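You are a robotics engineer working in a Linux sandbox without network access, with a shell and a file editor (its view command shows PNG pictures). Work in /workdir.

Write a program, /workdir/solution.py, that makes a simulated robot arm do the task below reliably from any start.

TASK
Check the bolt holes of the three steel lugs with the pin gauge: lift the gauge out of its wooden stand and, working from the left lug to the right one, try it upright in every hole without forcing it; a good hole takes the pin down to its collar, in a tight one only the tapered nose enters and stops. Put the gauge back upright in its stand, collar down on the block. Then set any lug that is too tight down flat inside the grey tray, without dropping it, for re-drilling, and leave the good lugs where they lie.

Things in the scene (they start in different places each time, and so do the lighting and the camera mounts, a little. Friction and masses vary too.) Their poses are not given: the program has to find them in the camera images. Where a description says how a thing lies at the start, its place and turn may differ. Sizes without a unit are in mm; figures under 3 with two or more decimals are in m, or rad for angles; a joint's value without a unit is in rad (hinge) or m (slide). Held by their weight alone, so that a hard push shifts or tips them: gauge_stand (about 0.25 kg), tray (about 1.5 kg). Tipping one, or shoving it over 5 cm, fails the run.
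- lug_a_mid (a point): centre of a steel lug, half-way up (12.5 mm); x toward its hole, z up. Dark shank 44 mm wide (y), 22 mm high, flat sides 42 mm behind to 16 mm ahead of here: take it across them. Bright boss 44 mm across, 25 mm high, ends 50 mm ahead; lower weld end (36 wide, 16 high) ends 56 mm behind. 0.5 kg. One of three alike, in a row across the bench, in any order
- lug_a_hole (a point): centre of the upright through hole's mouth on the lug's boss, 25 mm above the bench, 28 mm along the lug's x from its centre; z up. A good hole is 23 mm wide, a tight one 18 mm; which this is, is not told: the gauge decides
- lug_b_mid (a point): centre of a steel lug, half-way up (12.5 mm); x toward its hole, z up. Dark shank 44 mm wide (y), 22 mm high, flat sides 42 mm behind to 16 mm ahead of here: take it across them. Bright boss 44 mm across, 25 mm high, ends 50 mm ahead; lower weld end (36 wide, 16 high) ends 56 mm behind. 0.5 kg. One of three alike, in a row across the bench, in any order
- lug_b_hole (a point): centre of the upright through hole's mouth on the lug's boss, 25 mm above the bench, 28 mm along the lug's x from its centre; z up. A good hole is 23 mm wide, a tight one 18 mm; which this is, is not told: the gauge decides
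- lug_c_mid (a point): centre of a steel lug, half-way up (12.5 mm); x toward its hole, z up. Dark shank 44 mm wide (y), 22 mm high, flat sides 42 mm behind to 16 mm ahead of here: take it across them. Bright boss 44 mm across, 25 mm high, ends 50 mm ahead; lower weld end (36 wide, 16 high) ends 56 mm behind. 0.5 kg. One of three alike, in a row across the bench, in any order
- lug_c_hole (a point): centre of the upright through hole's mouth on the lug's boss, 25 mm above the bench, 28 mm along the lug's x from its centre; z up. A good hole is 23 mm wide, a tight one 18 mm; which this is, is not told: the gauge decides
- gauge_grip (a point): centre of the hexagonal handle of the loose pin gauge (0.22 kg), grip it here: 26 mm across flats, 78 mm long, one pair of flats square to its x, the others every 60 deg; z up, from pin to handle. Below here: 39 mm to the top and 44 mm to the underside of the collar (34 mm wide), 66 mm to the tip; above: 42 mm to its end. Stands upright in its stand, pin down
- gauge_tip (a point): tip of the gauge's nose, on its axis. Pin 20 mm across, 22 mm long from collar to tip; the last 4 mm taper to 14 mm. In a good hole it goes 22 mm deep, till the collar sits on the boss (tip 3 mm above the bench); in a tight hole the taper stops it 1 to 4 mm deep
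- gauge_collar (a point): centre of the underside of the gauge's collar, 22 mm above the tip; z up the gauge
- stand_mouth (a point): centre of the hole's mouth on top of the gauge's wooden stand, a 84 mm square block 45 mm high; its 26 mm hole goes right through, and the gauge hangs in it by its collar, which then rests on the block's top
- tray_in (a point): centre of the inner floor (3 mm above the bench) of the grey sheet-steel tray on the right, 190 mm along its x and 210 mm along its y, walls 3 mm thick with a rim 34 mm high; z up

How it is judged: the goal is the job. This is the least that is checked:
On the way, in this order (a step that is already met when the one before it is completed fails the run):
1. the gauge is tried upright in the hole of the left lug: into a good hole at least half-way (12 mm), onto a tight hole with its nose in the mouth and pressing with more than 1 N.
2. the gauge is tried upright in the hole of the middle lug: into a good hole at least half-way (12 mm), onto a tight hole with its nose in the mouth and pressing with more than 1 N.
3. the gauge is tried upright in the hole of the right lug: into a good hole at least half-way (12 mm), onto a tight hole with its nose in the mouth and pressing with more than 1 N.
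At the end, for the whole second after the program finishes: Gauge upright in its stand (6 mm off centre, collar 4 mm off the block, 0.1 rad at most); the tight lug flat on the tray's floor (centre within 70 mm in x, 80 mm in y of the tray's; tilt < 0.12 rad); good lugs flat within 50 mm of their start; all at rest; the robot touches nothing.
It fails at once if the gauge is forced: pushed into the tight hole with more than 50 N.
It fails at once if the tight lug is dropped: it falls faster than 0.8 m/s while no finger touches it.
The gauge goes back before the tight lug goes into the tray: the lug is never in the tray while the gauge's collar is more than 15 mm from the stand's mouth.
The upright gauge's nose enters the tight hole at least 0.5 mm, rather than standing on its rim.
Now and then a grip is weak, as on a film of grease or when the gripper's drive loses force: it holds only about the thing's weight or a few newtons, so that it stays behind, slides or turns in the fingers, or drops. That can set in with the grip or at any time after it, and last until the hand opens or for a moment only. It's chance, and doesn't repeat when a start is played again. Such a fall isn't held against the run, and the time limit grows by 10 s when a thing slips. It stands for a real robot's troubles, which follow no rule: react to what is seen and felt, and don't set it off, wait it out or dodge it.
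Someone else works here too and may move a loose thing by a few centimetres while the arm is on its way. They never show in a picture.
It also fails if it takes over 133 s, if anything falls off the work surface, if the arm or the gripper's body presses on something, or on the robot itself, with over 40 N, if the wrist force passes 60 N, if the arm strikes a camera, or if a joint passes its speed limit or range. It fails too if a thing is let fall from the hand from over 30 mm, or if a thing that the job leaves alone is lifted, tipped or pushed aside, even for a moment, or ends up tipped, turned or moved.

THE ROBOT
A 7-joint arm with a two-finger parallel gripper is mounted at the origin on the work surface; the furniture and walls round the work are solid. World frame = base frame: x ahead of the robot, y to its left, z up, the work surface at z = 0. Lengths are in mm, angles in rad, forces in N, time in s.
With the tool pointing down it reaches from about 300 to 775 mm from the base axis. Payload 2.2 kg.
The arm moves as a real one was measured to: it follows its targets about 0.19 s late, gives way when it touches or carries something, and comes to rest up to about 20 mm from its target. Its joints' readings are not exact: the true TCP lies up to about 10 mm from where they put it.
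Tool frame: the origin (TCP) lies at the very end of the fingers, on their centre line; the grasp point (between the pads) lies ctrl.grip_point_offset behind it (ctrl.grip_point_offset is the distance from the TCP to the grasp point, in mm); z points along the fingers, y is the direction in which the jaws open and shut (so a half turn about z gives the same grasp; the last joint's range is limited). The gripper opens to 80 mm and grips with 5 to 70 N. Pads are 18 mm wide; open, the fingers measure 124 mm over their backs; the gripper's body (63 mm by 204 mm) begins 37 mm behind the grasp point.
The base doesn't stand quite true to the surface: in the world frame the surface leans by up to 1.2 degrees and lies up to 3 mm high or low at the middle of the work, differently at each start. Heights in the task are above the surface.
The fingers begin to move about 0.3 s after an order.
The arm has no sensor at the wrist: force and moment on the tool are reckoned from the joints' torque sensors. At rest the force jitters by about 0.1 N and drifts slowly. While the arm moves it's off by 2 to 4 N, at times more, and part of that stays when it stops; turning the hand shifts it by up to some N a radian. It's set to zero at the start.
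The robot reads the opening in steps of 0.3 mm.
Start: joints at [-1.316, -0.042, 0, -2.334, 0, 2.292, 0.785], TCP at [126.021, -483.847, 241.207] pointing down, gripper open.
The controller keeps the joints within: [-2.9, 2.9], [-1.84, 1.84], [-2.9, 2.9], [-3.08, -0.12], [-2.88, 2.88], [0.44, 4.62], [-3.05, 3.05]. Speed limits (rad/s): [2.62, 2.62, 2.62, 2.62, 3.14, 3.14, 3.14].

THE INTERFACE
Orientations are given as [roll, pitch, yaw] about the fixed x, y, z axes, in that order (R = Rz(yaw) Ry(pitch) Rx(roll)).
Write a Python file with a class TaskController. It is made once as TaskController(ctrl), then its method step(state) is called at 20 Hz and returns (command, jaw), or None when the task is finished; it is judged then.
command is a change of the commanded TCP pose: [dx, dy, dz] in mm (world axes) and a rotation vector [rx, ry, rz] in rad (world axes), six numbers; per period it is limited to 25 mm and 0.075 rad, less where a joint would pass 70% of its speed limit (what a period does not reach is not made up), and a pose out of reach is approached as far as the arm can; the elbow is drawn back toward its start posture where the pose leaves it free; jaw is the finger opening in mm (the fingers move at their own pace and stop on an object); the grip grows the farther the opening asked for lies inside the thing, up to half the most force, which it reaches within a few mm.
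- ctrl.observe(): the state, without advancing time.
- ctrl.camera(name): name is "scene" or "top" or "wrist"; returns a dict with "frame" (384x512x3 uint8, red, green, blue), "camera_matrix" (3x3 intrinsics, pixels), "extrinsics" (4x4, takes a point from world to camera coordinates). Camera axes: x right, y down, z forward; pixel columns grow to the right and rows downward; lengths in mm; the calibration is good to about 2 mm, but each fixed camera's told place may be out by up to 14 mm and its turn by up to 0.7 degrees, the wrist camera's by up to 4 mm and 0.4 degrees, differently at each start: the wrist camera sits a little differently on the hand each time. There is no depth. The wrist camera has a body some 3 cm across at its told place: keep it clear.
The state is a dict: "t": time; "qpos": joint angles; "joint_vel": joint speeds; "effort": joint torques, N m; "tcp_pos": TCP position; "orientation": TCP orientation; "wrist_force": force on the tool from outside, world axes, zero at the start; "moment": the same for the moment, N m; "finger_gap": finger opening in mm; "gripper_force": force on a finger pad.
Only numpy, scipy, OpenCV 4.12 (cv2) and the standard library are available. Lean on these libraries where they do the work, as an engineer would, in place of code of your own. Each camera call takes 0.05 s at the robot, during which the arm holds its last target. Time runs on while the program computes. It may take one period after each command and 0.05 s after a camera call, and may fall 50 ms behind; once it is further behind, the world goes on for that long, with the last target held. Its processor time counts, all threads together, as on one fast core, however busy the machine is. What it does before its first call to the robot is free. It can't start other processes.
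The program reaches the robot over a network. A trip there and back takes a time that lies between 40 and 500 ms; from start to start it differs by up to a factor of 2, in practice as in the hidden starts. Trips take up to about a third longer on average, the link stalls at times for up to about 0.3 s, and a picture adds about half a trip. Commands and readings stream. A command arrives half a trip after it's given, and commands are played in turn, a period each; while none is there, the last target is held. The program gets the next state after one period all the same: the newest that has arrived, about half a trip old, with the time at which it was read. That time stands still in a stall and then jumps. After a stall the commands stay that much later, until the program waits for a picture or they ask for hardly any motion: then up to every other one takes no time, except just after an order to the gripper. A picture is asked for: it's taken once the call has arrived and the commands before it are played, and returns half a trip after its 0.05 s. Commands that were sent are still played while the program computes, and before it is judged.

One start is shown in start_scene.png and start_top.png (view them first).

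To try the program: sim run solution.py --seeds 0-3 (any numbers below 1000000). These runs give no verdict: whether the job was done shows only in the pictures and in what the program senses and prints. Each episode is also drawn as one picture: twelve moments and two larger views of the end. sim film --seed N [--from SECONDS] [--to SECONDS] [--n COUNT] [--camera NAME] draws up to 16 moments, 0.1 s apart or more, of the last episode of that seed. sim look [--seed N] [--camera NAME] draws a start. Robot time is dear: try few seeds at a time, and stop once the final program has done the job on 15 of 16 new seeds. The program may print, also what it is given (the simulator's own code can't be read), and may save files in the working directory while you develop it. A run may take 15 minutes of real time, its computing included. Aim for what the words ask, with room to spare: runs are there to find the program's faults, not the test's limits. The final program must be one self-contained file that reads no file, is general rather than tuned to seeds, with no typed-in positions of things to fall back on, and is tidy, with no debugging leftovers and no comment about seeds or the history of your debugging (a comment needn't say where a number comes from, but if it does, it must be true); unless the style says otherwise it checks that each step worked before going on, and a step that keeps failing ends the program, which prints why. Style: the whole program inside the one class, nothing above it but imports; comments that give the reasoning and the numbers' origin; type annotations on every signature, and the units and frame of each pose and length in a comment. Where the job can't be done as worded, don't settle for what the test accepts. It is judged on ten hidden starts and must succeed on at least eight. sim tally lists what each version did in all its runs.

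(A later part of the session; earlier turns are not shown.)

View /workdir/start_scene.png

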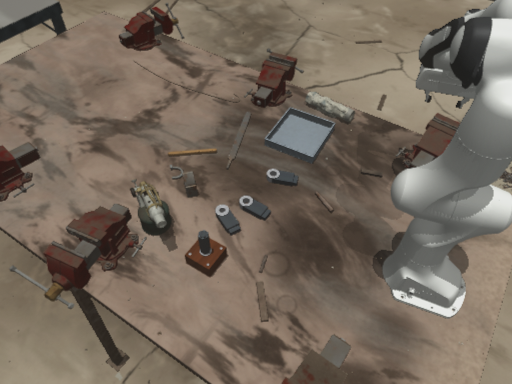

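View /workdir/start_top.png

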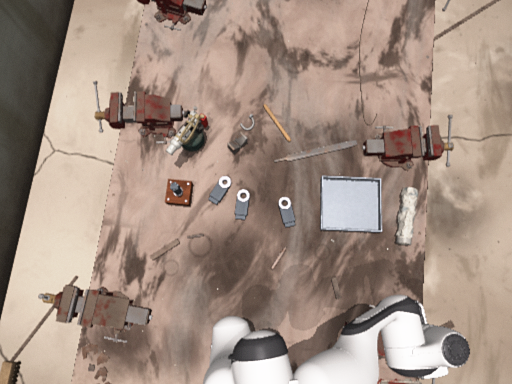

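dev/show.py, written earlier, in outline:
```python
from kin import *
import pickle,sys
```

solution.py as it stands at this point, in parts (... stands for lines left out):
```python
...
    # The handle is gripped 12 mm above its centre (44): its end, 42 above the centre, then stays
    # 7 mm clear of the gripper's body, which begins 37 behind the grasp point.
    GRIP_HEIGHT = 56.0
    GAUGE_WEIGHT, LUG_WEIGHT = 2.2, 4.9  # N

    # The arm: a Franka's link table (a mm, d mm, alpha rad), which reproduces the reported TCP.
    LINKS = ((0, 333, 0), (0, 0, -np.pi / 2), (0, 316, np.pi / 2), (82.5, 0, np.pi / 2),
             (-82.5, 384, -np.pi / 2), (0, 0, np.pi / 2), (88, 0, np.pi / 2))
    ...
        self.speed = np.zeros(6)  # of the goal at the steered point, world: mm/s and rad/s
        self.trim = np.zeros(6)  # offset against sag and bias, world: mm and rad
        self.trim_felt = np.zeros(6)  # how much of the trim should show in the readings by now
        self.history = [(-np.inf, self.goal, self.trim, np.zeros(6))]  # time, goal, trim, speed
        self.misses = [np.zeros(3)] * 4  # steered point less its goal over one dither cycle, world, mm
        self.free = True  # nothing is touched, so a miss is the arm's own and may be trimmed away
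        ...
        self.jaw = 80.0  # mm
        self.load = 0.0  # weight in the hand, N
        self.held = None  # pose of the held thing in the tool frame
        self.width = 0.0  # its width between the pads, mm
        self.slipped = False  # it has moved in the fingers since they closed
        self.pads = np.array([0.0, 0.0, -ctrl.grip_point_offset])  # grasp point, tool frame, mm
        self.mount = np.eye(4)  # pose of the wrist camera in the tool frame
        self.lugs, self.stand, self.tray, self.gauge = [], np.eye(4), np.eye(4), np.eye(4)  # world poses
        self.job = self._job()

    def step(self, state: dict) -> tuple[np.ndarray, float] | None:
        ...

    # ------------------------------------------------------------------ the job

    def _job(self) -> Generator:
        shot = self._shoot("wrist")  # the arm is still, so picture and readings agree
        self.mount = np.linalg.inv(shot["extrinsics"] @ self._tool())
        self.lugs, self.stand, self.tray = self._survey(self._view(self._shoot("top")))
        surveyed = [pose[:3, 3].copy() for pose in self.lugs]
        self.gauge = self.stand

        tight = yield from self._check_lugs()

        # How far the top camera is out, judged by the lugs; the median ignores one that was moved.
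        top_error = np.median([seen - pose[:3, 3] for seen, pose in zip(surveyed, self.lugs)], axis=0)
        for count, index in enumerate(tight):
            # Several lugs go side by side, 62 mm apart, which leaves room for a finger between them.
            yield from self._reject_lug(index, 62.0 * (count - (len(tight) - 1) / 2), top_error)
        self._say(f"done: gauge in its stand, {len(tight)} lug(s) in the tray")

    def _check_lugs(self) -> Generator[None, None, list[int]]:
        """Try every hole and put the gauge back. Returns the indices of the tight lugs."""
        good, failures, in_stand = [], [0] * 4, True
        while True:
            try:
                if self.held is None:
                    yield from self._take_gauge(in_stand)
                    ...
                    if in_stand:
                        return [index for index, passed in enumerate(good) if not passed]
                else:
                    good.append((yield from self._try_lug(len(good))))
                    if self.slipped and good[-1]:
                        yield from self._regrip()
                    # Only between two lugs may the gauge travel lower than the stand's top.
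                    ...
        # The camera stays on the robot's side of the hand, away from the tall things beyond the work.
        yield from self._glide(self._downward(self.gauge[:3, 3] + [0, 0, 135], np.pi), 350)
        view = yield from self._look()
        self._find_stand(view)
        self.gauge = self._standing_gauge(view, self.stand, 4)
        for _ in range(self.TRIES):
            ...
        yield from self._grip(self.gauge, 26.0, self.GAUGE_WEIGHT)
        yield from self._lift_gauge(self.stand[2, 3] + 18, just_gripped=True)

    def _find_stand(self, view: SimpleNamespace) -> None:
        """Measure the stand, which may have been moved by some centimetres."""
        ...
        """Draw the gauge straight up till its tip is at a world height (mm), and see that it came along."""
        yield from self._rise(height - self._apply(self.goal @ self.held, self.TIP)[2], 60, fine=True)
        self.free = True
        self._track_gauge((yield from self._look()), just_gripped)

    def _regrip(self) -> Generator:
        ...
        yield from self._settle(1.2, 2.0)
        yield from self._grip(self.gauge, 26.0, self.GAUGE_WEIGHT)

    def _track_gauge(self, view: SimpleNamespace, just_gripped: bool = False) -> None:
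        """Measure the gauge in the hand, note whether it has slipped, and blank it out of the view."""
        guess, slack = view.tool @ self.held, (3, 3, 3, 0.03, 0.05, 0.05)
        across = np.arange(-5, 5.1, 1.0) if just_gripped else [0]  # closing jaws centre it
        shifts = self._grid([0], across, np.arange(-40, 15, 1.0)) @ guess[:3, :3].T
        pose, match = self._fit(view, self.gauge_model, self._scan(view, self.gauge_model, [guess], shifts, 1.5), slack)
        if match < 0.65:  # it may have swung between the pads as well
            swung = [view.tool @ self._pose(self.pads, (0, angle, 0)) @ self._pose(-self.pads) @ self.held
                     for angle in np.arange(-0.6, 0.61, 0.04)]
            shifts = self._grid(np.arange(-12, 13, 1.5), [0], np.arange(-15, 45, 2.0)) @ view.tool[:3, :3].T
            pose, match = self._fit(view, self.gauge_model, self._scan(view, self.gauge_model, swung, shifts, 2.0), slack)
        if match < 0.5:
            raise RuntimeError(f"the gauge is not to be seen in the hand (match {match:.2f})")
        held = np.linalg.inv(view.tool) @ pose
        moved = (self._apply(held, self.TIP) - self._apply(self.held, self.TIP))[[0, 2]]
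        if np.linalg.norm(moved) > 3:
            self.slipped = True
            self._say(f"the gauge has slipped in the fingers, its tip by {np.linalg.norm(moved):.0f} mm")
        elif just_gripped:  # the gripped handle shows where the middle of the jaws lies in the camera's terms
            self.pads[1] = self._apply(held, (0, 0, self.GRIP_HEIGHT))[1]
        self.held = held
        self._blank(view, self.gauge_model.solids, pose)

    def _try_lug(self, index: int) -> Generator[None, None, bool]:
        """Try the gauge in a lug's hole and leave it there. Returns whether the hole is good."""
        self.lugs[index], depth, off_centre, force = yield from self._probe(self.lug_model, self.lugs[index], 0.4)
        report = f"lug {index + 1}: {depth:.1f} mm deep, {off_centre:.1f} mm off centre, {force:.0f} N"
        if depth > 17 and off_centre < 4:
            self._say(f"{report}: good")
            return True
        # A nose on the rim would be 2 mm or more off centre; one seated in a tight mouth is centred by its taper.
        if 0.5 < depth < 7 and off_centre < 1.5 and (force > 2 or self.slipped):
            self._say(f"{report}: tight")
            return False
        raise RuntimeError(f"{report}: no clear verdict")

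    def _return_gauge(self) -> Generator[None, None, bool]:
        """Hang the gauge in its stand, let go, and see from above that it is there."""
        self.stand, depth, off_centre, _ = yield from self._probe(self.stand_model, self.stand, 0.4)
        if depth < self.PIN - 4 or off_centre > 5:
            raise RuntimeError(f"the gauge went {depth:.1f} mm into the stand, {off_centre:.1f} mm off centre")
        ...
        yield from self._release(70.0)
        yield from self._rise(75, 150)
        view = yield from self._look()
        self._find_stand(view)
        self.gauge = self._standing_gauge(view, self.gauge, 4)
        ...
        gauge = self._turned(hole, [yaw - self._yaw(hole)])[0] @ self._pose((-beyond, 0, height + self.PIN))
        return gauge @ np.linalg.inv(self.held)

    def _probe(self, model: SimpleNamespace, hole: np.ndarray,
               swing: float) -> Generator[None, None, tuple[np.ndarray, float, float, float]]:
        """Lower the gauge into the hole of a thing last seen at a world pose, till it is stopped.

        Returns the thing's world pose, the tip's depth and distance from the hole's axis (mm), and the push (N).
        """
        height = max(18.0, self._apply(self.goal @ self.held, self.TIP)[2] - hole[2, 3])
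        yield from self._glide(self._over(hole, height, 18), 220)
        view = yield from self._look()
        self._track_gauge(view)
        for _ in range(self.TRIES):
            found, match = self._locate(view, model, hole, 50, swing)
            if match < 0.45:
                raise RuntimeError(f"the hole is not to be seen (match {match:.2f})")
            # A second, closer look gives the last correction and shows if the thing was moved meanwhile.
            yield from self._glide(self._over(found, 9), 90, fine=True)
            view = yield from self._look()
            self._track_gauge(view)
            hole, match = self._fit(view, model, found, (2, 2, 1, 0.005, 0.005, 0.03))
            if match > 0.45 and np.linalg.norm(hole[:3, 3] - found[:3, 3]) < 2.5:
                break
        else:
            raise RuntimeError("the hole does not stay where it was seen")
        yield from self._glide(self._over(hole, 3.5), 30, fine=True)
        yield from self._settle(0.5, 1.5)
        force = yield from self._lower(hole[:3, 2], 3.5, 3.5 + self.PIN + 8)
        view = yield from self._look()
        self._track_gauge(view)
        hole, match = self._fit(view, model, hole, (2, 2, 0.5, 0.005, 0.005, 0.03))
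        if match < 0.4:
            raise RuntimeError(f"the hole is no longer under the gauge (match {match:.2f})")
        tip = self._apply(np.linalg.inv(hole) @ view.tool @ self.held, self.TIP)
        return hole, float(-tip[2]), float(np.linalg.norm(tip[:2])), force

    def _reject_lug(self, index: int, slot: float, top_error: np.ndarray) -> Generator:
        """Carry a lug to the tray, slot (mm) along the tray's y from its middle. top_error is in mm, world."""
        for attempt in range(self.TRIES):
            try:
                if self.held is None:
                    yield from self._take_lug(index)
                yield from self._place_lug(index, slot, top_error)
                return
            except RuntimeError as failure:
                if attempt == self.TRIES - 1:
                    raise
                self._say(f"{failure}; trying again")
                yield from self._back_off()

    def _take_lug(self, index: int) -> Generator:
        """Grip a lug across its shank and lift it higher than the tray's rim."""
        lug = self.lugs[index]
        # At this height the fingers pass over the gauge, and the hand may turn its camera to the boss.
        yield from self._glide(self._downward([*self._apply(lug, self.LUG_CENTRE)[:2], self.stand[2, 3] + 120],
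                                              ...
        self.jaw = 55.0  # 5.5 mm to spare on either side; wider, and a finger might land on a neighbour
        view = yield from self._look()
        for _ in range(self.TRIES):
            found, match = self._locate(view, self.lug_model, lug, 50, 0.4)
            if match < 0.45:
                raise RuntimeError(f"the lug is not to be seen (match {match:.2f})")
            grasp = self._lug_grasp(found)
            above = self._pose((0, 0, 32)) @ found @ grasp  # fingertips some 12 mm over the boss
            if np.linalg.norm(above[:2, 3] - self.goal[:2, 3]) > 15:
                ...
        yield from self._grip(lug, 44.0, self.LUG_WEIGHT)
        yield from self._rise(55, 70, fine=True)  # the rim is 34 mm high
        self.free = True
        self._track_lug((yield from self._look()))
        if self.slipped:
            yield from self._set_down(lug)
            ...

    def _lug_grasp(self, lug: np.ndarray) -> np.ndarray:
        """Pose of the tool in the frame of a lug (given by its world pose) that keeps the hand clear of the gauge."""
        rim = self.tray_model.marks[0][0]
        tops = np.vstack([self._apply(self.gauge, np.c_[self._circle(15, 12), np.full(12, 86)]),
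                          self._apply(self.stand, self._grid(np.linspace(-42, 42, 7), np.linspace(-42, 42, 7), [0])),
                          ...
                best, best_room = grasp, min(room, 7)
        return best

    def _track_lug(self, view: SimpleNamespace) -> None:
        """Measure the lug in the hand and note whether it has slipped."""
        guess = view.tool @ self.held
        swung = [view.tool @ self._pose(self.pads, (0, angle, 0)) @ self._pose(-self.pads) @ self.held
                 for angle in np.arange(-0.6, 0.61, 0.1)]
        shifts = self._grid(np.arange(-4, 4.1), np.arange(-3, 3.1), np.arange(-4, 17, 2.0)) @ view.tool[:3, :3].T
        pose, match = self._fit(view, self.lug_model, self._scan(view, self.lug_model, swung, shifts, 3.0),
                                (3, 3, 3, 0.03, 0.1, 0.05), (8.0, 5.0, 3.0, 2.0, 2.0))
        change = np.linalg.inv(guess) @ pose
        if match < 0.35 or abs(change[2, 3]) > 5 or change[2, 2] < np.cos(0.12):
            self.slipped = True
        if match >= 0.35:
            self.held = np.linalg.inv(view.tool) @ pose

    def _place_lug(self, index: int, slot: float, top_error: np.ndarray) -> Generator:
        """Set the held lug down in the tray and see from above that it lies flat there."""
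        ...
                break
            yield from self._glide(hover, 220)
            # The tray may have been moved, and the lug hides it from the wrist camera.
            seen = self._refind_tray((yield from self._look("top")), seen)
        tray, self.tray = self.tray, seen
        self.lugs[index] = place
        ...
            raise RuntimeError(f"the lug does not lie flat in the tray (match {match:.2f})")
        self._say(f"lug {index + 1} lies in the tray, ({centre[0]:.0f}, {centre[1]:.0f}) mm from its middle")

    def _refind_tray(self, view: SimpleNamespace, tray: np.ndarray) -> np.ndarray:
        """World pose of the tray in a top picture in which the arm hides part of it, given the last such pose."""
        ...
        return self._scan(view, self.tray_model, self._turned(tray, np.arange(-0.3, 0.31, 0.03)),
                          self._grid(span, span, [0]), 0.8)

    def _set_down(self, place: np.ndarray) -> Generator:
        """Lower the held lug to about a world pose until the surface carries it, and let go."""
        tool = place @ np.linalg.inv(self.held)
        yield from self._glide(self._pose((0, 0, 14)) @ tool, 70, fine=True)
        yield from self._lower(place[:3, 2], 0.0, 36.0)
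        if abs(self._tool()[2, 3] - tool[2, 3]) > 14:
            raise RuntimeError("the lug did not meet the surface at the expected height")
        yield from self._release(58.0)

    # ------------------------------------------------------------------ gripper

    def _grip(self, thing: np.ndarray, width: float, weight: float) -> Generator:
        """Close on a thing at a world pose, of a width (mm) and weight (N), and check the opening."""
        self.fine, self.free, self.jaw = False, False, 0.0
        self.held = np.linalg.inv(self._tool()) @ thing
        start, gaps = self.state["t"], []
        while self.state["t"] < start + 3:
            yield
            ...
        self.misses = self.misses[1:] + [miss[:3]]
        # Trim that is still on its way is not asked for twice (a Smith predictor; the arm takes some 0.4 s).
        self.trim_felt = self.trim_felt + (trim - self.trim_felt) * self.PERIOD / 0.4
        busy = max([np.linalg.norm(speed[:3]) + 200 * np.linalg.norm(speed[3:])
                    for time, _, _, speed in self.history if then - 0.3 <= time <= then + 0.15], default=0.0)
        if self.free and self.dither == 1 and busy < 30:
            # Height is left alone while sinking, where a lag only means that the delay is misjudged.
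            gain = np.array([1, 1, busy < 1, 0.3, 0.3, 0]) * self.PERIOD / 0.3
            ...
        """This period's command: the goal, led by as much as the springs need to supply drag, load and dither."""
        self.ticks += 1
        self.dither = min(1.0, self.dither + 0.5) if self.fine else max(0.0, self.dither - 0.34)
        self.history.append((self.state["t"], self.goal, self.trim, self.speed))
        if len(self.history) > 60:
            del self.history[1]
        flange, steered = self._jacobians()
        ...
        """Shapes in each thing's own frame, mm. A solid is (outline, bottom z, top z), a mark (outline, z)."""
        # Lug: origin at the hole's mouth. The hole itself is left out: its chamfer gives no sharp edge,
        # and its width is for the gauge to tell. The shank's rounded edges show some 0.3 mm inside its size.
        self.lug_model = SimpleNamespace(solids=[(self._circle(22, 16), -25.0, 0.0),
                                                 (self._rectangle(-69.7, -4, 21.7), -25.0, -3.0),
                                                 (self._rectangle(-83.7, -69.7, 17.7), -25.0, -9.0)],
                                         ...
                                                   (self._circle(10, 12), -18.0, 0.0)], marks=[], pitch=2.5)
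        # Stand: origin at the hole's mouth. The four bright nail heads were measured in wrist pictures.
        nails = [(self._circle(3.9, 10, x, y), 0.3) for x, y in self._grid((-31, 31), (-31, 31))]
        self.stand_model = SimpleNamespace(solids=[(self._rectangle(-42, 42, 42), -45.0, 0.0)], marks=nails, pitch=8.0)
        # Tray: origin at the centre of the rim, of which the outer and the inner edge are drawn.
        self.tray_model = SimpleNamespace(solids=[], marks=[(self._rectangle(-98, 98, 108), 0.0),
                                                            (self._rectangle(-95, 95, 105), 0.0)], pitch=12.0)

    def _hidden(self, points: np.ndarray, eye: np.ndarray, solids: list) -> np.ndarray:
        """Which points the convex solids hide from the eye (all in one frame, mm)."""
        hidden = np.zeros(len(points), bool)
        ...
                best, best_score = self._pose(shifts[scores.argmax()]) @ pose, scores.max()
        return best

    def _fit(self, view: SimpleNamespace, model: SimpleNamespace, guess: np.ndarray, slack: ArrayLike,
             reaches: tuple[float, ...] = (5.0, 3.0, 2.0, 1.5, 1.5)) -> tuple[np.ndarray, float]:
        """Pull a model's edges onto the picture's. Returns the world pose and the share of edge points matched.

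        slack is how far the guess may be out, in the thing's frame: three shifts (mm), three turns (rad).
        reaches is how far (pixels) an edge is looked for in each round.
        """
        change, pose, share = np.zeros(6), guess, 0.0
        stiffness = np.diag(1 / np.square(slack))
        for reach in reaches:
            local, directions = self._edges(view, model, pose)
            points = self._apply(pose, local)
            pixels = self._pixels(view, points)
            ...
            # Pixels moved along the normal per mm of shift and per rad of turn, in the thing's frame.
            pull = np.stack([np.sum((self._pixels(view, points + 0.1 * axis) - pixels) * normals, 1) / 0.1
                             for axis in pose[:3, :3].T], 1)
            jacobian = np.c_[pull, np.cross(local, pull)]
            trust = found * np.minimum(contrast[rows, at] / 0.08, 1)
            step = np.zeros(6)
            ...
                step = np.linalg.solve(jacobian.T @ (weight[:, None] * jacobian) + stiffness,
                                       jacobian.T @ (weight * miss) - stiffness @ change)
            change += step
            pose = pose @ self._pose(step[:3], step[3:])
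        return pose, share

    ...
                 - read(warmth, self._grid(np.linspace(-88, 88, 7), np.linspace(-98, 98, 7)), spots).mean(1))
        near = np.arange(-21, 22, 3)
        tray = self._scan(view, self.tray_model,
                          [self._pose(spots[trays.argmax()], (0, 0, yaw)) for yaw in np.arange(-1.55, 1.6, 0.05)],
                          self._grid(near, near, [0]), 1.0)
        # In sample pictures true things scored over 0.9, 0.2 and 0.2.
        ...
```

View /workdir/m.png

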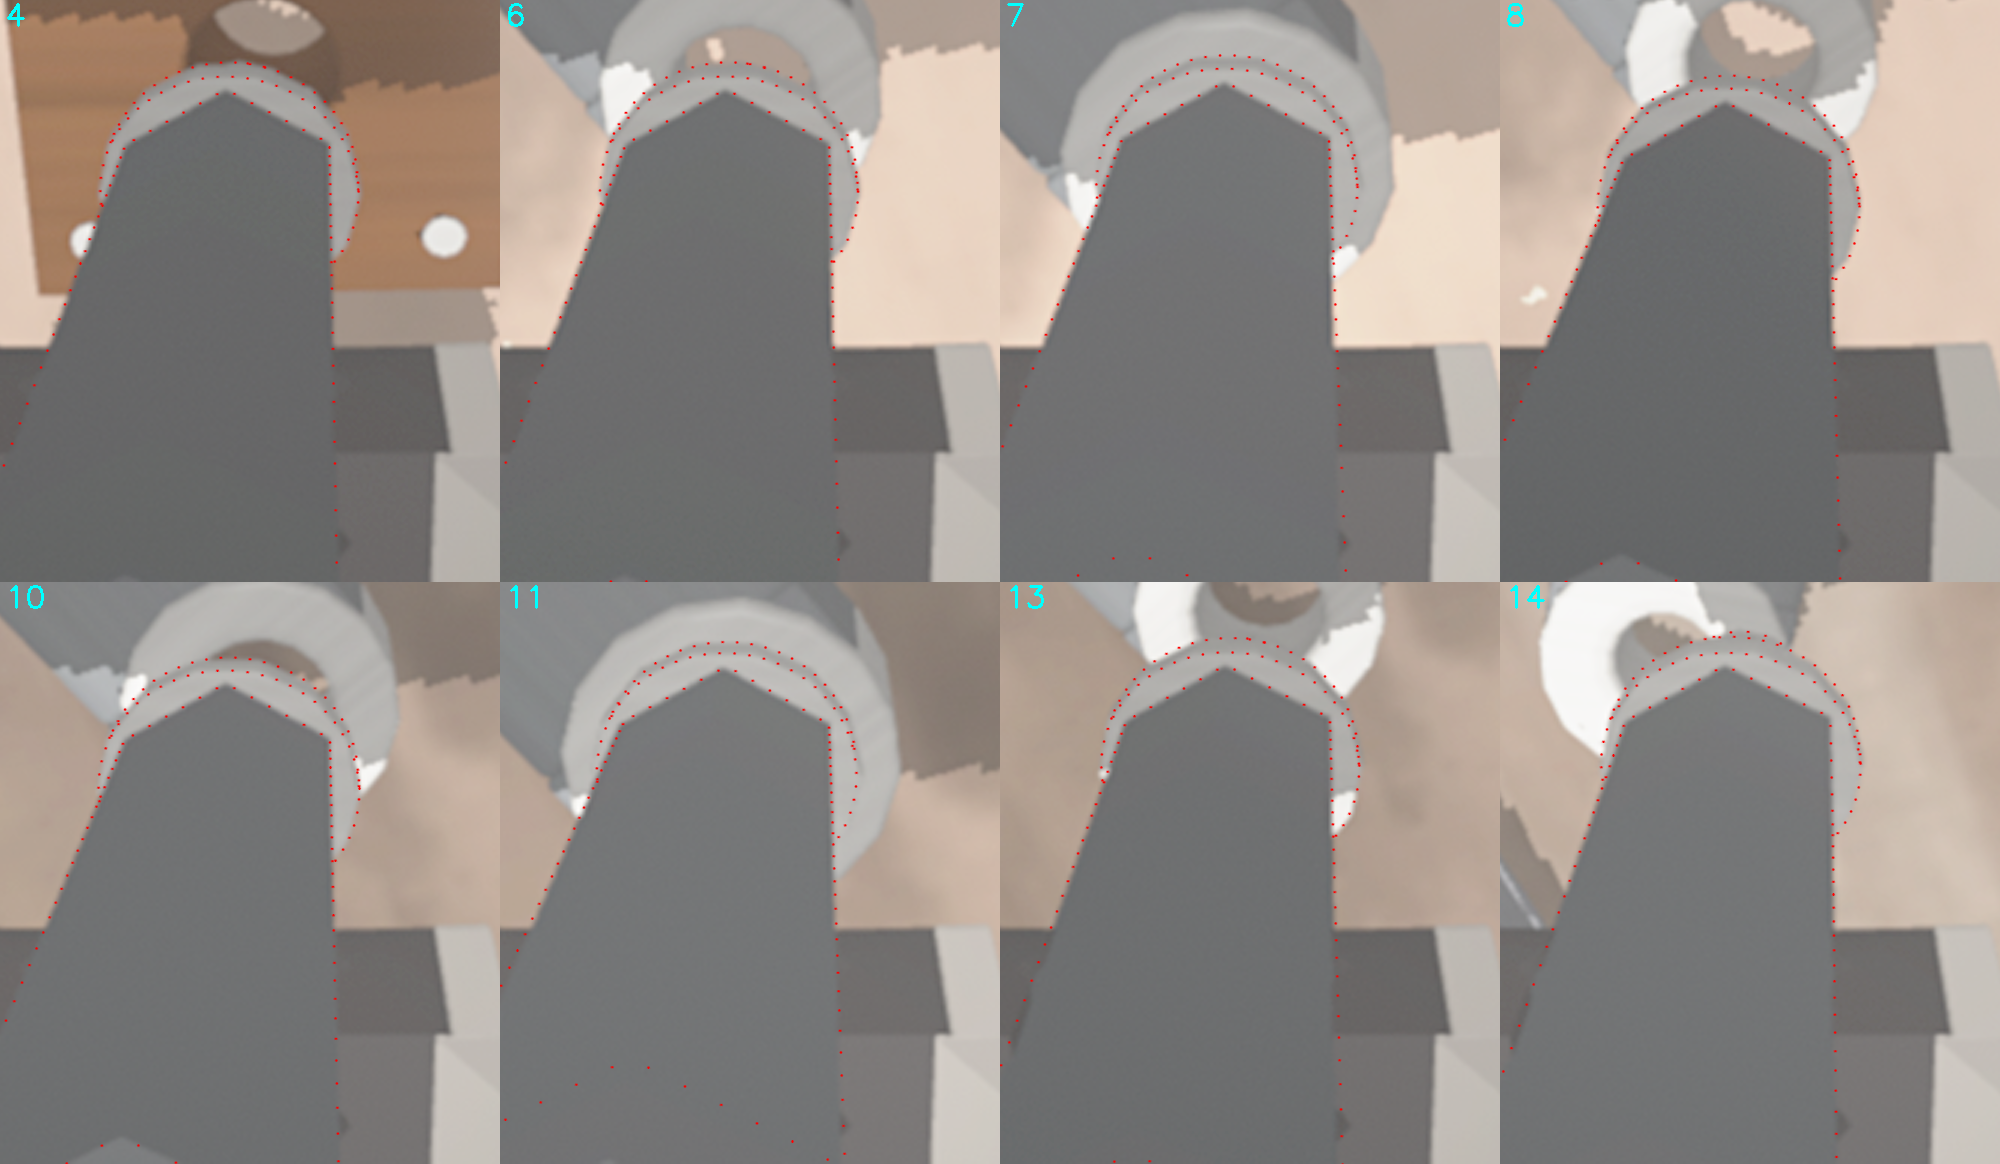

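```bash
cd /workdir; cat > dev/ed.py <<'E'
class Ed:
    def __init__(s): s.s=open('/workdir/solution.py').read()
    def r(s,a,b):
        assert s.s.count(a)==1,(s.s.count(a),a); s.s=s.s.replace(a,b)
    def fn(s,name,new):
        a=s.s.index(f'    def {name}('); import re
        m=re.search(r'\n(    def |    @static|    # -----)',s.s[a+5:]); b=a+5+m.start()+1 if m else len(s.s)
        s.s=s.s[:a]+(new.strip('\n')+'\n\n' if new else '')+s.s[b:]
    def w(s): open('/workdir/solution.py','w').write(s.s.rstrip()+'\n')
E
cd dev; python3 - <<'E'
from ed import Ed
e=Ed()
# pivot in fit
e.r("""slack: ArrayLike,
             reaches: tuple[float, ...] = (5.0, 3.0, 2.0, 1.5, 1.5))""","""slack: ArrayLike,
             pivot: ArrayLike = (0.0, 0.0, 0.0))""")
e.r("""three shifts (mm), three turns (rad).
        reaches is how far (pixels) an edge is looked for in each round.
""","""three shifts (mm) and three turns (rad)
        about the pivot (mm, in the same frame).
""")
e.r("        for reach in reaches:\n","        for reach in (5.0, 3.0, 2.0, 1.5, 1.5):  # how far an edge is looked for, pixels\n")
e.r("np.cross(local, pull)","np.cross(local - pivot, pull)")
e.r("pose = pose @ self._pose(step[:3], step[3:])","pose = pose @ self._pose(step[:3] + pivot, step[3:]) @ self._pose(np.negative(pivot))")
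e.r("""                                (3, 3, 3, 0.03, 0.1, 0.05), (8.0, 5.0, 3.0, 2.0, 2.0))""","""                                (3, 3, 3, 0.03, 0.1, 0.05), self.LUG_CENTRE)""")
e.fn('_track_gauge','''
    def _track_gauge(self, view: SimpleNamespace, just_gripped: bool = False) -> None:
        """Measure the gauge in the hand, note whether it has slipped, and blank it out of the view."""
        # Seen end on, its lean and its distance are easily confused. So the fit allows what the pads
        # allow: a slide along the handle and a swing about the grasp point, and hardly any other shift.
        pivot = self._apply(np.linalg.inv(self.held), self.pads)
        across, sideways = (np.arange(-5, 5.1), 3.0) if just_gripped else ([0], 0.3)  # closing jaws centre it
        guess = view.tool @ self.held
        shifts = self._grid([0], across, np.arange(-40, 15, 1.0)) @ guess[:3, :3].T
        poses = self._swung(view, np.arange(-0.06, 0.061, 0.02))
        pose, match = self._fit(view, self.gauge_model, self._scan(view, self.gauge_model, poses, shifts, 1.2),
                                (0.1, sideways, 3, 0.02, 0.05, 0.03), pivot)
        if match < 0.6:  # a weak grip allows more
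            shifts = self._grid(np.arange(-9, 10, 1.5), across, np.arange(-40, 15, 2.0)) @ guess[:3, :3].T
            pose = self._scan(view, self.gauge_model, self._swung(view, np.arange(-0.6, 0.61, 0.04)), shifts, 2.0)
            pose, match = self._fit(view, self.gauge_model, pose, (1, 1, 3, 0.03, 0.05, 0.2), pivot)
        if match < 0.5:
            raise RuntimeError(f"the gauge is not to be seen in the hand (match {match:.2f})")
        self.held = np.linalg.inv(view.tool) @ pose
        if not self.slipped and self._has_slipped(3.5, 0.15):
            self._say("the gauge has slipped in the fingers")
        if just_gripped:  # the gripped handle shows where the middle of the jaws lies in the camera's terms
            self.pads[1] = self._apply(self.held, pivot)[1]
        self._blank(view, self.gauge_model.solids, pose)

    def _swung(self, view: SimpleNamespace, angles: np.ndarray) -> list[np.ndarray]:
        """World poses of the held thing, swung between the pads by each of the angles (rad)."""
        return [view.tool @ self._pose(self.pads, (0, angle, 0)) @ self._pose(-self.pads) @ self.held
                for angle in angles]

    def _has_slipped(self, slide: float, swing: float) -> bool:
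        """Note whether the held thing has slid (mm) or swung (rad) by more than this since it was gripped."""
        change = self.held @ np.linalg.inv(self.gripped)
        slid = (self._apply(change, self.pads) - self.pads)[[0, 2]]
        self.slipped = bool(self.slipped or np.linalg.norm(slid) > slide or abs(change[0, 2]) > swing)
        return self.slipped
''')
e.r("""        self.width = 0.0  # its width""","""        self.gripped = np.eye(4)  # the same when the fingers closed
        self.width = 0.0  # its width""")
e.r("        self.held = np.linalg.inv(self._tool()) @ thing\n        start, gaps","        self.held = self.gripped = np.linalg.inv(self._tool()) @ thing\n        start, gaps")
e.fn('_track_lug','''
    def _track_lug(self, view: SimpleNamespace) -> None:
        """Measure the lug in the hand and note whether it has slipped."""
        shifts = self._grid(np.arange(-4, 4.1), np.arange(-3, 3.1), np.arange(-4, 17, 2.0)) @ view.tool[:3, :3].T
        pose = self._scan(view, self.lug_model, self._swung(view, np.arange(-0.6, 0.61, 0.1)), shifts, 3.0)
        pose, match = self._fit(view, self.lug_model, pose, (3, 3, 3, 0.03, 0.1, 0.05), self.LUG_CENTRE)
        if match < 0.35:
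            self.slipped = True
        else:
            self.held = np.linalg.inv(view.tool) @ pose
            self._has_slipped(5.0, 0.12)
''')
e.fn('_probe','''
    def _probe(self, model: SimpleNamespace,
               hole: np.ndarray) -> Generator[None, None, tuple[np.ndarray, float, float, float]]:
        """Lower the gauge into the hole of a thing last seen at a world pose, and push on it gently.

        Returns the thing's world pose, the tip's depth and distance from the hole's axis (mm), and the push (N).
        """
        height = max(20.0, self._apply(self.goal @ self.held, self.TIP)[2] - hole[2, 3])
        for _ in range(self.TRIES):
            yield from self._glide(self._over(hole, height, 18), 220)
            view = yield from self._look()
            self._track_gauge(view)
            guess, hole = hole, self._find(view, model, hole)
            if np.linalg.norm(hole[:2, 3] - guess[:2, 3]) < 12:  # else the view was a poor one
                break
        yield from self._glide(self._over(hole, 4.0), 70, fine=True)
        yield from self._settle(0.55, 1.5)

        def depth(tool: np.ndarray) -> float:
            return float(-self._apply(np.linalg.inv(hole) @ tool @ self.held, self.TIP)[2])

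        # Slowly into the mouth. If a tight hole stops the nose (at 2.7 mm), the goal runs only 6 mm
        # ahead, which is 3 N on an arm of about 0.55 N/mm.
        idle, waited = [], 0.0
        while depth(self._tool()) < 5.5 and waited < self._delay() + 0.1:
            self.free = self.free and depth(self._tool()) < -1
            if self.free or not idle:
                idle.append(self.state["wrist_force"][2])
            if depth(self.goal) < 9:
                yield from self._sink(hole[:3, 2], 9.0)
            else:
                waited += self.PERIOD
                yield from self._tick()
        self.free = False
        if depth(self._tool()) >= 5.5:
            while depth(self.goal) < self.PIN + 1.5 and self.misses[-1][2] < 7:
                yield from self._sink(hole[:3, 2], 28.0)
        # The rest of the push is asked for as a force: a goal pressed deeper would shove sideways too.
        weight = self.load
        for share in (0.25, 0.5, 0.75, 1, 1, 1, 1):
            self.load = weight - share * self.PUSH
            yield from self._tick()
        view = yield from self._look()
        force, self.load = self.state["wrist_force"][2] - np.mean(idle), weight
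        self._track_gauge(view)
        hole, match = self._locate(view, model, hole, 5, 0.0, height_known=True)
        if match < 0.45:
            raise RuntimeError(f"the hole is no longer under the gauge (match {match:.2f})")
        tip = self._apply(np.linalg.inv(hole) @ view.tool @ self.held, self.TIP)
        return hole, depth(view.tool), float(np.linalg.norm(tip[:2])), float(force)
''')
e.r("self._probe(self.lug_model, self.lugs[index], 0.4)","self._probe(self.lug_model, self.lugs[index])")
e.r("self._probe(self.stand_model, self.stand, 0.4)","self._probe(self.stand_model, self.stand)")
e.r("    GAUGE_WEIGHT, LUG_WEIGHT = 2.2, 4.9  # N\n","    GAUGE_WEIGHT, LUG_WEIGHT = 2.2, 4.9  # N\n    PUSH = 4.0  # N added when a hole stops the gauge: clearly felt, and far from the 50 N that is forcing\n")
e.fn('_lower','''
    def _sink(self, up: np.ndarray, speed: float) -> Generator:
        """Move the goal for one period against a world direction, at a speed (mm/s)."""
        yield from self._advance(self._pose(-speed * self.PERIOD * up) @ self.goal)
''')
e.fn('_set_down','''
    def _set_down(self, place: np.ndarray) -> Generator:
        """Lower the held lug to about a world pose until the surface carries it, and let go."""
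        tool = place @ np.linalg.inv(self.held)
        yield from self._glide(self._pose((0, 0, 12)) @ tool, 70, fine=True)
        yield from self._wait(0.3)
        # The arm's lag behind its goal tells of contact more surely than the force reading does.
        self.free, lag = False, max(0.0, self.misses[-1][2])
        while self.misses[-1][2] < lag + 5:
            if self.goal[2, 3] < tool[2, 3] - 35:
                raise RuntimeError("the lug does not meet the surface")
            yield from self._sink(place[:3, 2], 18.0)
        if self._tool()[2, 3] > tool[2, 3] + 12:
            raise RuntimeError("the lug has met something above the surface")
        yield from self._release(58.0)
''')
e.fn('_locate','''
    def _locate(self, view: SimpleNamespace, model: SimpleNamespace, guess: np.ndarray, span: float, swing: float,
                height_known: bool = False) -> tuple[np.ndarray, float]:
        """World pose and match of a thing within span (mm) and swing (rad, about its z) of a guessed world pose."""
        cell = np.linalg.norm(guess[:3, 3] - view.eye) / 70  # mm, some 5 pixels
        wide, near = np.linspace(-span, span, 1 + 2 * int(np.ceil(span / cell))), np.linspace(-cell, cell, 7)
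        pose = self._scan(view, model, self._turned(guess, np.linspace(-swing, swing, 1 + 2 * round(swing / 0.1))),
                          self._grid(wide, wide, [0]), 2.5)
        # The second search also runs along the sight line, since a guessed height may be 10 mm out.
        shifts = (self._grid(near, near, [0] if height_known else np.linspace(-0.06, 0.06, 7))
                  @ np.array([[1, 0, 0], [0, 1, 0], pose[:3, 3] - view.eye]))
        pose = self._scan(view, model, self._turned(pose, (-0.07, -0.035, 0, 0.035, 0.07)), shifts, 1.2)
        return self._fit(view, model, pose, (5, 5, 0.3 if height_known else 8, 0.01, 0.01, 0.1))

    def _find(self, view: SimpleNamespace, model: SimpleNamespace, guess: np.ndarray) -> np.ndarray:
        """World pose of a lug or the stand, which may have been moved some centimetres from a guessed world pose."""
        # The search widens in steps, so that a lug is preferred to its like-looking neighbour.
        best, best_match = guess, 0.0
        for span in (14, 32, 60):
            pose, match = self._locate(view, model, guess, span, 0.8 if model is self.stand_model else 0.5)
            if match > best_match:
                best, best_match = pose, match
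            if match > 0.65:
                break
        if best_match < 0.5:
            raise RuntimeError(f"the {model.name} is not to be seen (match {best_match:.2f})")
        return best
''')
e.r("self.lug_model = SimpleNamespace(solids=","self.lug_model = SimpleNamespace(name=\"lug\", solids=")
e.r("self.stand_model = SimpleNamespace(solids=","self.stand_model = SimpleNamespace(name=\"stand\", solids=")
e.fn('_find_stand','')
e.s=e.s.replace("self._find_stand(view)","self.stand = self._find(view, self.stand_model, self.stand)")
e.r("""            found, match = self._locate(view, self.lug_model, lug, 50, 0.4)
            if match < 0.45:
                raise RuntimeError(f"the lug is not to be seen (match {match:.2f})")
""","""            found = self._find(view, self.lug_model, lug)
""")
# learning gate
e.r("self.history = [(-np.inf, self.goal, self.trim, np.zeros(6))]  # time, goal, trim, speed","self.history = [(-np.inf, self.goal, self.trim, np.inf)]  # time, goal, trim, unrest")
e.r("""        busy = max([np.linalg.norm(speed[:3]) + 200 * np.linalg.norm(speed[3:])
                    for time, _, _, speed in self.history if then - 0.3 <= time <= then + 0.15], default=0.0)
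        if self.free and self.dither == 1 and busy < 30:""","""        window = [unrest for time, _, _, unrest in self.history if then - 0.3 <= time <= then + 0.15]
        busy = max(window) if len(window) > 6 else np.inf  # fewer, and a picture or a stall lies in it
        if self.free and busy < 30:""")
e.r("""        self.history.append((self.state["t"], self.goal, self.trim, self.speed))
""","""        # Unrest (mm/s) marks the spells in which a miss says nothing of sag: fast moves and stuck joints.
        unrest = np.linalg.norm(self.speed[:3]) + 200 * np.linalg.norm(self.speed[3:]) if self.fine else np.inf
        self.history.append((self.state["t"], self.goal, self.trim, unrest))
""")
# survey error and tray
e.fn('_job','''
    def _job(self) -> Generator:
        shot = self._shoot("wrist")  # the arm is still, so picture and readings agree
        self.mount = np.linalg.inv(shot["extrinsics"] @ self._tool())
        self.lugs, self.stand, self.tray = self._survey(self._view(self._shoot("top")))
        self.surveyed = [pose[:3, 3].copy() for pose in (self.stand, *self.lugs)]
        self.gauge = self.stand
        self.tray_aside = self._tray_from_aside(self._view(self._shoot("scene")), self.tray)

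        tight = yield from self._check_lugs()
        self.tray = self._pose(self._survey_error(len(self.lugs))) @ self.tray
        for count, index in enumerate(tight):
            # Several lugs go side by side, 62 mm apart, which leaves room for a finger between them.
            yield from self._reject_lug(index, 62.0 * (count - (len(tight) - 1) / 2))
        self._say(f"done: gauge in its stand, {len(tight)} lug(s) in the tray")

    def _survey_error(self, count: int) -> np.ndarray:
        """World shift (mm) that corrects the top camera, judged by the stand and the first count lugs."""
        errors = [pose[:3, 3] - seen for pose, seen in zip((self.stand, *self.lugs[:count]), self.surveyed)]
        return np.median(errors + [np.zeros(3)] * (count % 2), axis=0)  # a median ignores a thing that was moved
''')
e.r("        self.job = self._job()","""        self.surveyed = []  # world positions of the stand and the lugs as the top camera gave them, mm
        self.tray_aside = np.eye(4)  # world pose of the tray as the scene camera last gave it
        self.job = self._job()""")
e.r("""                    good.append((yield from self._try_lug(len(good))))
""","""                    good.append((yield from self._try_lug(len(good))))
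""")
e.r("""        self.lugs[index], depth, off_centre, force = yield""","""        if np.array_equal(self.lugs[index][:3, 3], self.surveyed[index + 1]):
            self.lugs[index] = self._pose(self._survey_error(index)) @ self.lugs[index]
        self.lugs[index], depth, off_centre, force = yield""")
e.s=e.s.replace(", top_error: np.ndarray","").replace(" top_error is in mm, world.","").replace("slot, top_error)","slot)")
e.fn('_place_lug','''
    def _place_lug(self, index: int, slot: float) -> Generator:
        """Set the held lug down in the tray and see from above that it lies flat there."""
        for _ in range(self.TRIES):
            # The lug lies along the tray's x; the floor is 31 mm below the rim, the lug 25 mm high.
            place = self.tray @ self._pose((-self.LUG_CENTRE[0], slot, -6))
            hover = place @ np.linalg.inv(self.held)
            hover[2, 3] = self.goal[2, 3]
            if np.linalg.norm(hover[:2, 3] - self.goal[:2, 3]) < 12:
                break
            yield from self._glide(hover, 220)
            # The tray may have been moved. The lug hides it from the wrist camera and the arm from the top one.
            seen = self._tray_from_aside((yield from self._look("scene")), self.tray_aside)
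            self.tray, self.tray_aside = self.tray @ np.linalg.inv(self.tray_aside) @ seen, seen
        self.lugs[index] = place
        yield from self._set_down(place)
        yield from self._rise(150, 250)
        view = yield from self._look()
        lug = self.lugs[index] = self._find(view, self.lug_model, place)
        tray, _ = self._locate(view, self.tray_model, self.tray, 45, 0.2)
        centre = self._apply(np.linalg.inv(tray) @ lug, self.LUG_CENTRE)
        if abs(centre[0]) > 60 or abs(centre[1]) > 72:
            raise RuntimeError("the lug does not lie flat in the tray")
        self._say(f"lug {index + 1} lies in the tray, ({centre[0]:.0f}, {centre[1]:.0f}) mm from its middle")
''')
e.fn('_refind_tray','''
    def _tray_from_aside(self, view: SimpleNamespace, tray: np.ndarray) -> np.ndarray:
        """World pose of the tray in a scene picture, some centimetres at most from a guessed world pose."""
        # The hand, and the wrist above it, as boxes in the tool frame.
        self._blank(view, [(self._rectangle(-45, 95, 115), -150.0, -30.0), (self._rectangle(-70, 70, 45), -60.0, 15.0),
                           (self._rectangle(-70, 70, 70), -330.0, -150.0)], self._tool())
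        span = np.arange(-60, 61, 3)
        tray = self._scan(view, self.tray_model, self._turned(tray, np.arange(-0.3, 0.31, 0.05)),
                          self._grid(span, span, [0]), 0.8)
        return self._fit(view, self.tray_model, tray, (5, 5, 0.1, 0.001, 0.001, 0.05))[0]
''')
a=e.s.index("        # Tray: origin");b=e.s.index("    def _hidden")
e.s=e.s[:a]+'''        # Tray: origin at the centre of the rim; four walls that stand 31 mm above its floor.
        walls = [self._rectangle(x - 1.5, x + 1.5, 108) for x in (-96.5, 96.5)]
        walls += [self._rectangle(-98, 98, 1.5, y) for y in (-106.5, 106.5)]
        self.tray_model = SimpleNamespace(solids=[(wall, -31.0, 0.0) for wall in walls], marks=[], pitch=14.0)

'''+e.s[b:]
e.r("rim = self.tray_model.marks[0][0]","rim = self._rectangle(-98, 98, 108)")
e.r("np.arange(-1.55, 1.6, 0.05)","np.arange(-0.8, 0.81, 0.05)")
e.w()
E
cat > rt.py <<'E'
from show import *
D=pickle.load(open('d/r_913a.pkl','rb'));v.state={'t':0};v.pads=np.array([0,0,-8.8]);v.mount=D['mount'];v.slipped=False
F={(j,k):(p,tool) for j,k,g,p,m,tool in D['F']}
for i in range(4,24):
    cam,c,st,held=D['P'][i]
    if i==12: continue
    if i in(4,13): v.held=v.gripped=held
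    w=v._view(c);w.tool=np.linalg.inv(v.mount@c['extrinsics']);mid=st['finger_gap']/2+13
    v._blank(w,[(v._rectangle(-13,13,15,v.pads[1]+s*mid),-45.,2.) for s in(-1,1)],w.tool)
    import time;t=time.time();v._track_gauge(w,i in(4,13));print(i,v._apply(v.held,v.TIP),v.held[:2,2],v._apply(v.held,(0,0,56)),'%.2f'%(time.time()-t),end=' ')
    if i in(7,11,16,19):
        l,m=v._locate(w,v.lug_model,F[(i-1,'lug')][0],5,0,True);print(m,v._apply(np.linalg.inv(l)@w.tool@v.held,v.TIP),end='')
    print()
w=v._view(D['P'][32][1]);print(v._locate(w,v.tray_model,v._pose((520,-360,37),(0,0,.15)),45,.2))
print(v._survey(v._view(D['P'][1][1]))[2])
E
OMP_NUM_THREADS=1 python3 rt.py
```

```text
4 [-1.103 -2.652 69.809] [0.018 0.001] [ 0.305 -2.545 -8.179] 0.05 
5 [-1.209 -2.781 69.864] [0.02  0.004] [ 0.377 -2.462 -8.12 ] 0.05 
6 [-0.894 -2.77  69.393] [0.016 0.004] [ 0.39  -2.454 -8.596] 0.05 
7 [ 1.822 -2.872 67.777] [-0.018  0.006] [  0.401  -2.395 -10.208] 0.05 0.75 [  0.48   -0.054 -21.968]
8 [-2.615 -2.774 67.68 ] [0.04  0.004] [  0.49   -2.444 -10.257] 0.05 
9 [-2.901 -2.748 68.046] [0.044 0.004] [ 0.51  -2.466 -9.879] 0.05 
10 [-2.693 -2.58  67.784] [0.041 0.   ] [  0.531  -2.57  -10.15 ] 0.05 
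11 [ 2.143 -2.835 65.96 ] [-0.02   0.005] [  0.552  -2.481 -12.023] 0.05 0.7910447761194029 [ -1.224   0.555 -22.922]
13 [ 0.399 -2.556 69.966] [-0.004  0.003] [ 0.082 -2.339 -8.033] 0.06 
14 [ 0.461 -2.533 69.879] [-0.004  0.003] [ 0.174 -2.271 -8.12 ] 0.05 
15 [ 0.439 -2.476 69.777] [-0.003  0.003] [ 0.241 -2.257 -8.222] 0.05 
16 [ 1.082 -2.479 68.852] [-0.011  0.004] [ 0.247 -2.203 -9.143] 0.05 0.75 [ 2.702  0.178 -4.004]
17 [ 0.469 -2.592 69.591] [-0.001  0.006] [ 0.426 -2.156 -8.407] 0.05 
18 [ 0.316 -2.586 69.652] [0.002 0.006] [ 0.501 -2.13  -8.346] 0.05 
19 [ 0.591 -2.515 69.282] [0.    0.005] [ 0.591 -2.111 -8.717] 0.04 0.7543859649122807 [ 3.422  0.176 -4.036]
20 [ 0.6   -2.602 69.114] [0.    0.007] [ 0.635 -2.085 -8.885] 0.04 
21 [ 0.811 -2.567 68.827] [-0.002  0.006] [ 0.63  -2.115 -9.172] 0.04 
22 [ 1.303 -2.487 68.069] [-0.009  0.005] [ 0.64  -2.086 -9.927] 0.05 
23 [ 1.144 -2.607 68.316] [-0.007  0.006] [ 0.636 -2.106 -9.681] 0.05 
(array([[   0.993,   -0.118,    0.009,  508.585],
       [   0.118,    0.993,    0.008, -344.866],
       [  -0.01 ,   -0.007,    1.   ,   33.884],
       [   0.   ,    0.   ,    0.   ,    1.   ]]), 0.6491228070175439)
[[   0.989   -0.149    0.     495.   ]
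 [   0.149    0.989    0.    -317.   ]
 [   0.       0.       1.      34.   ]
 [   0.       0.       0.       1.   ]]
```

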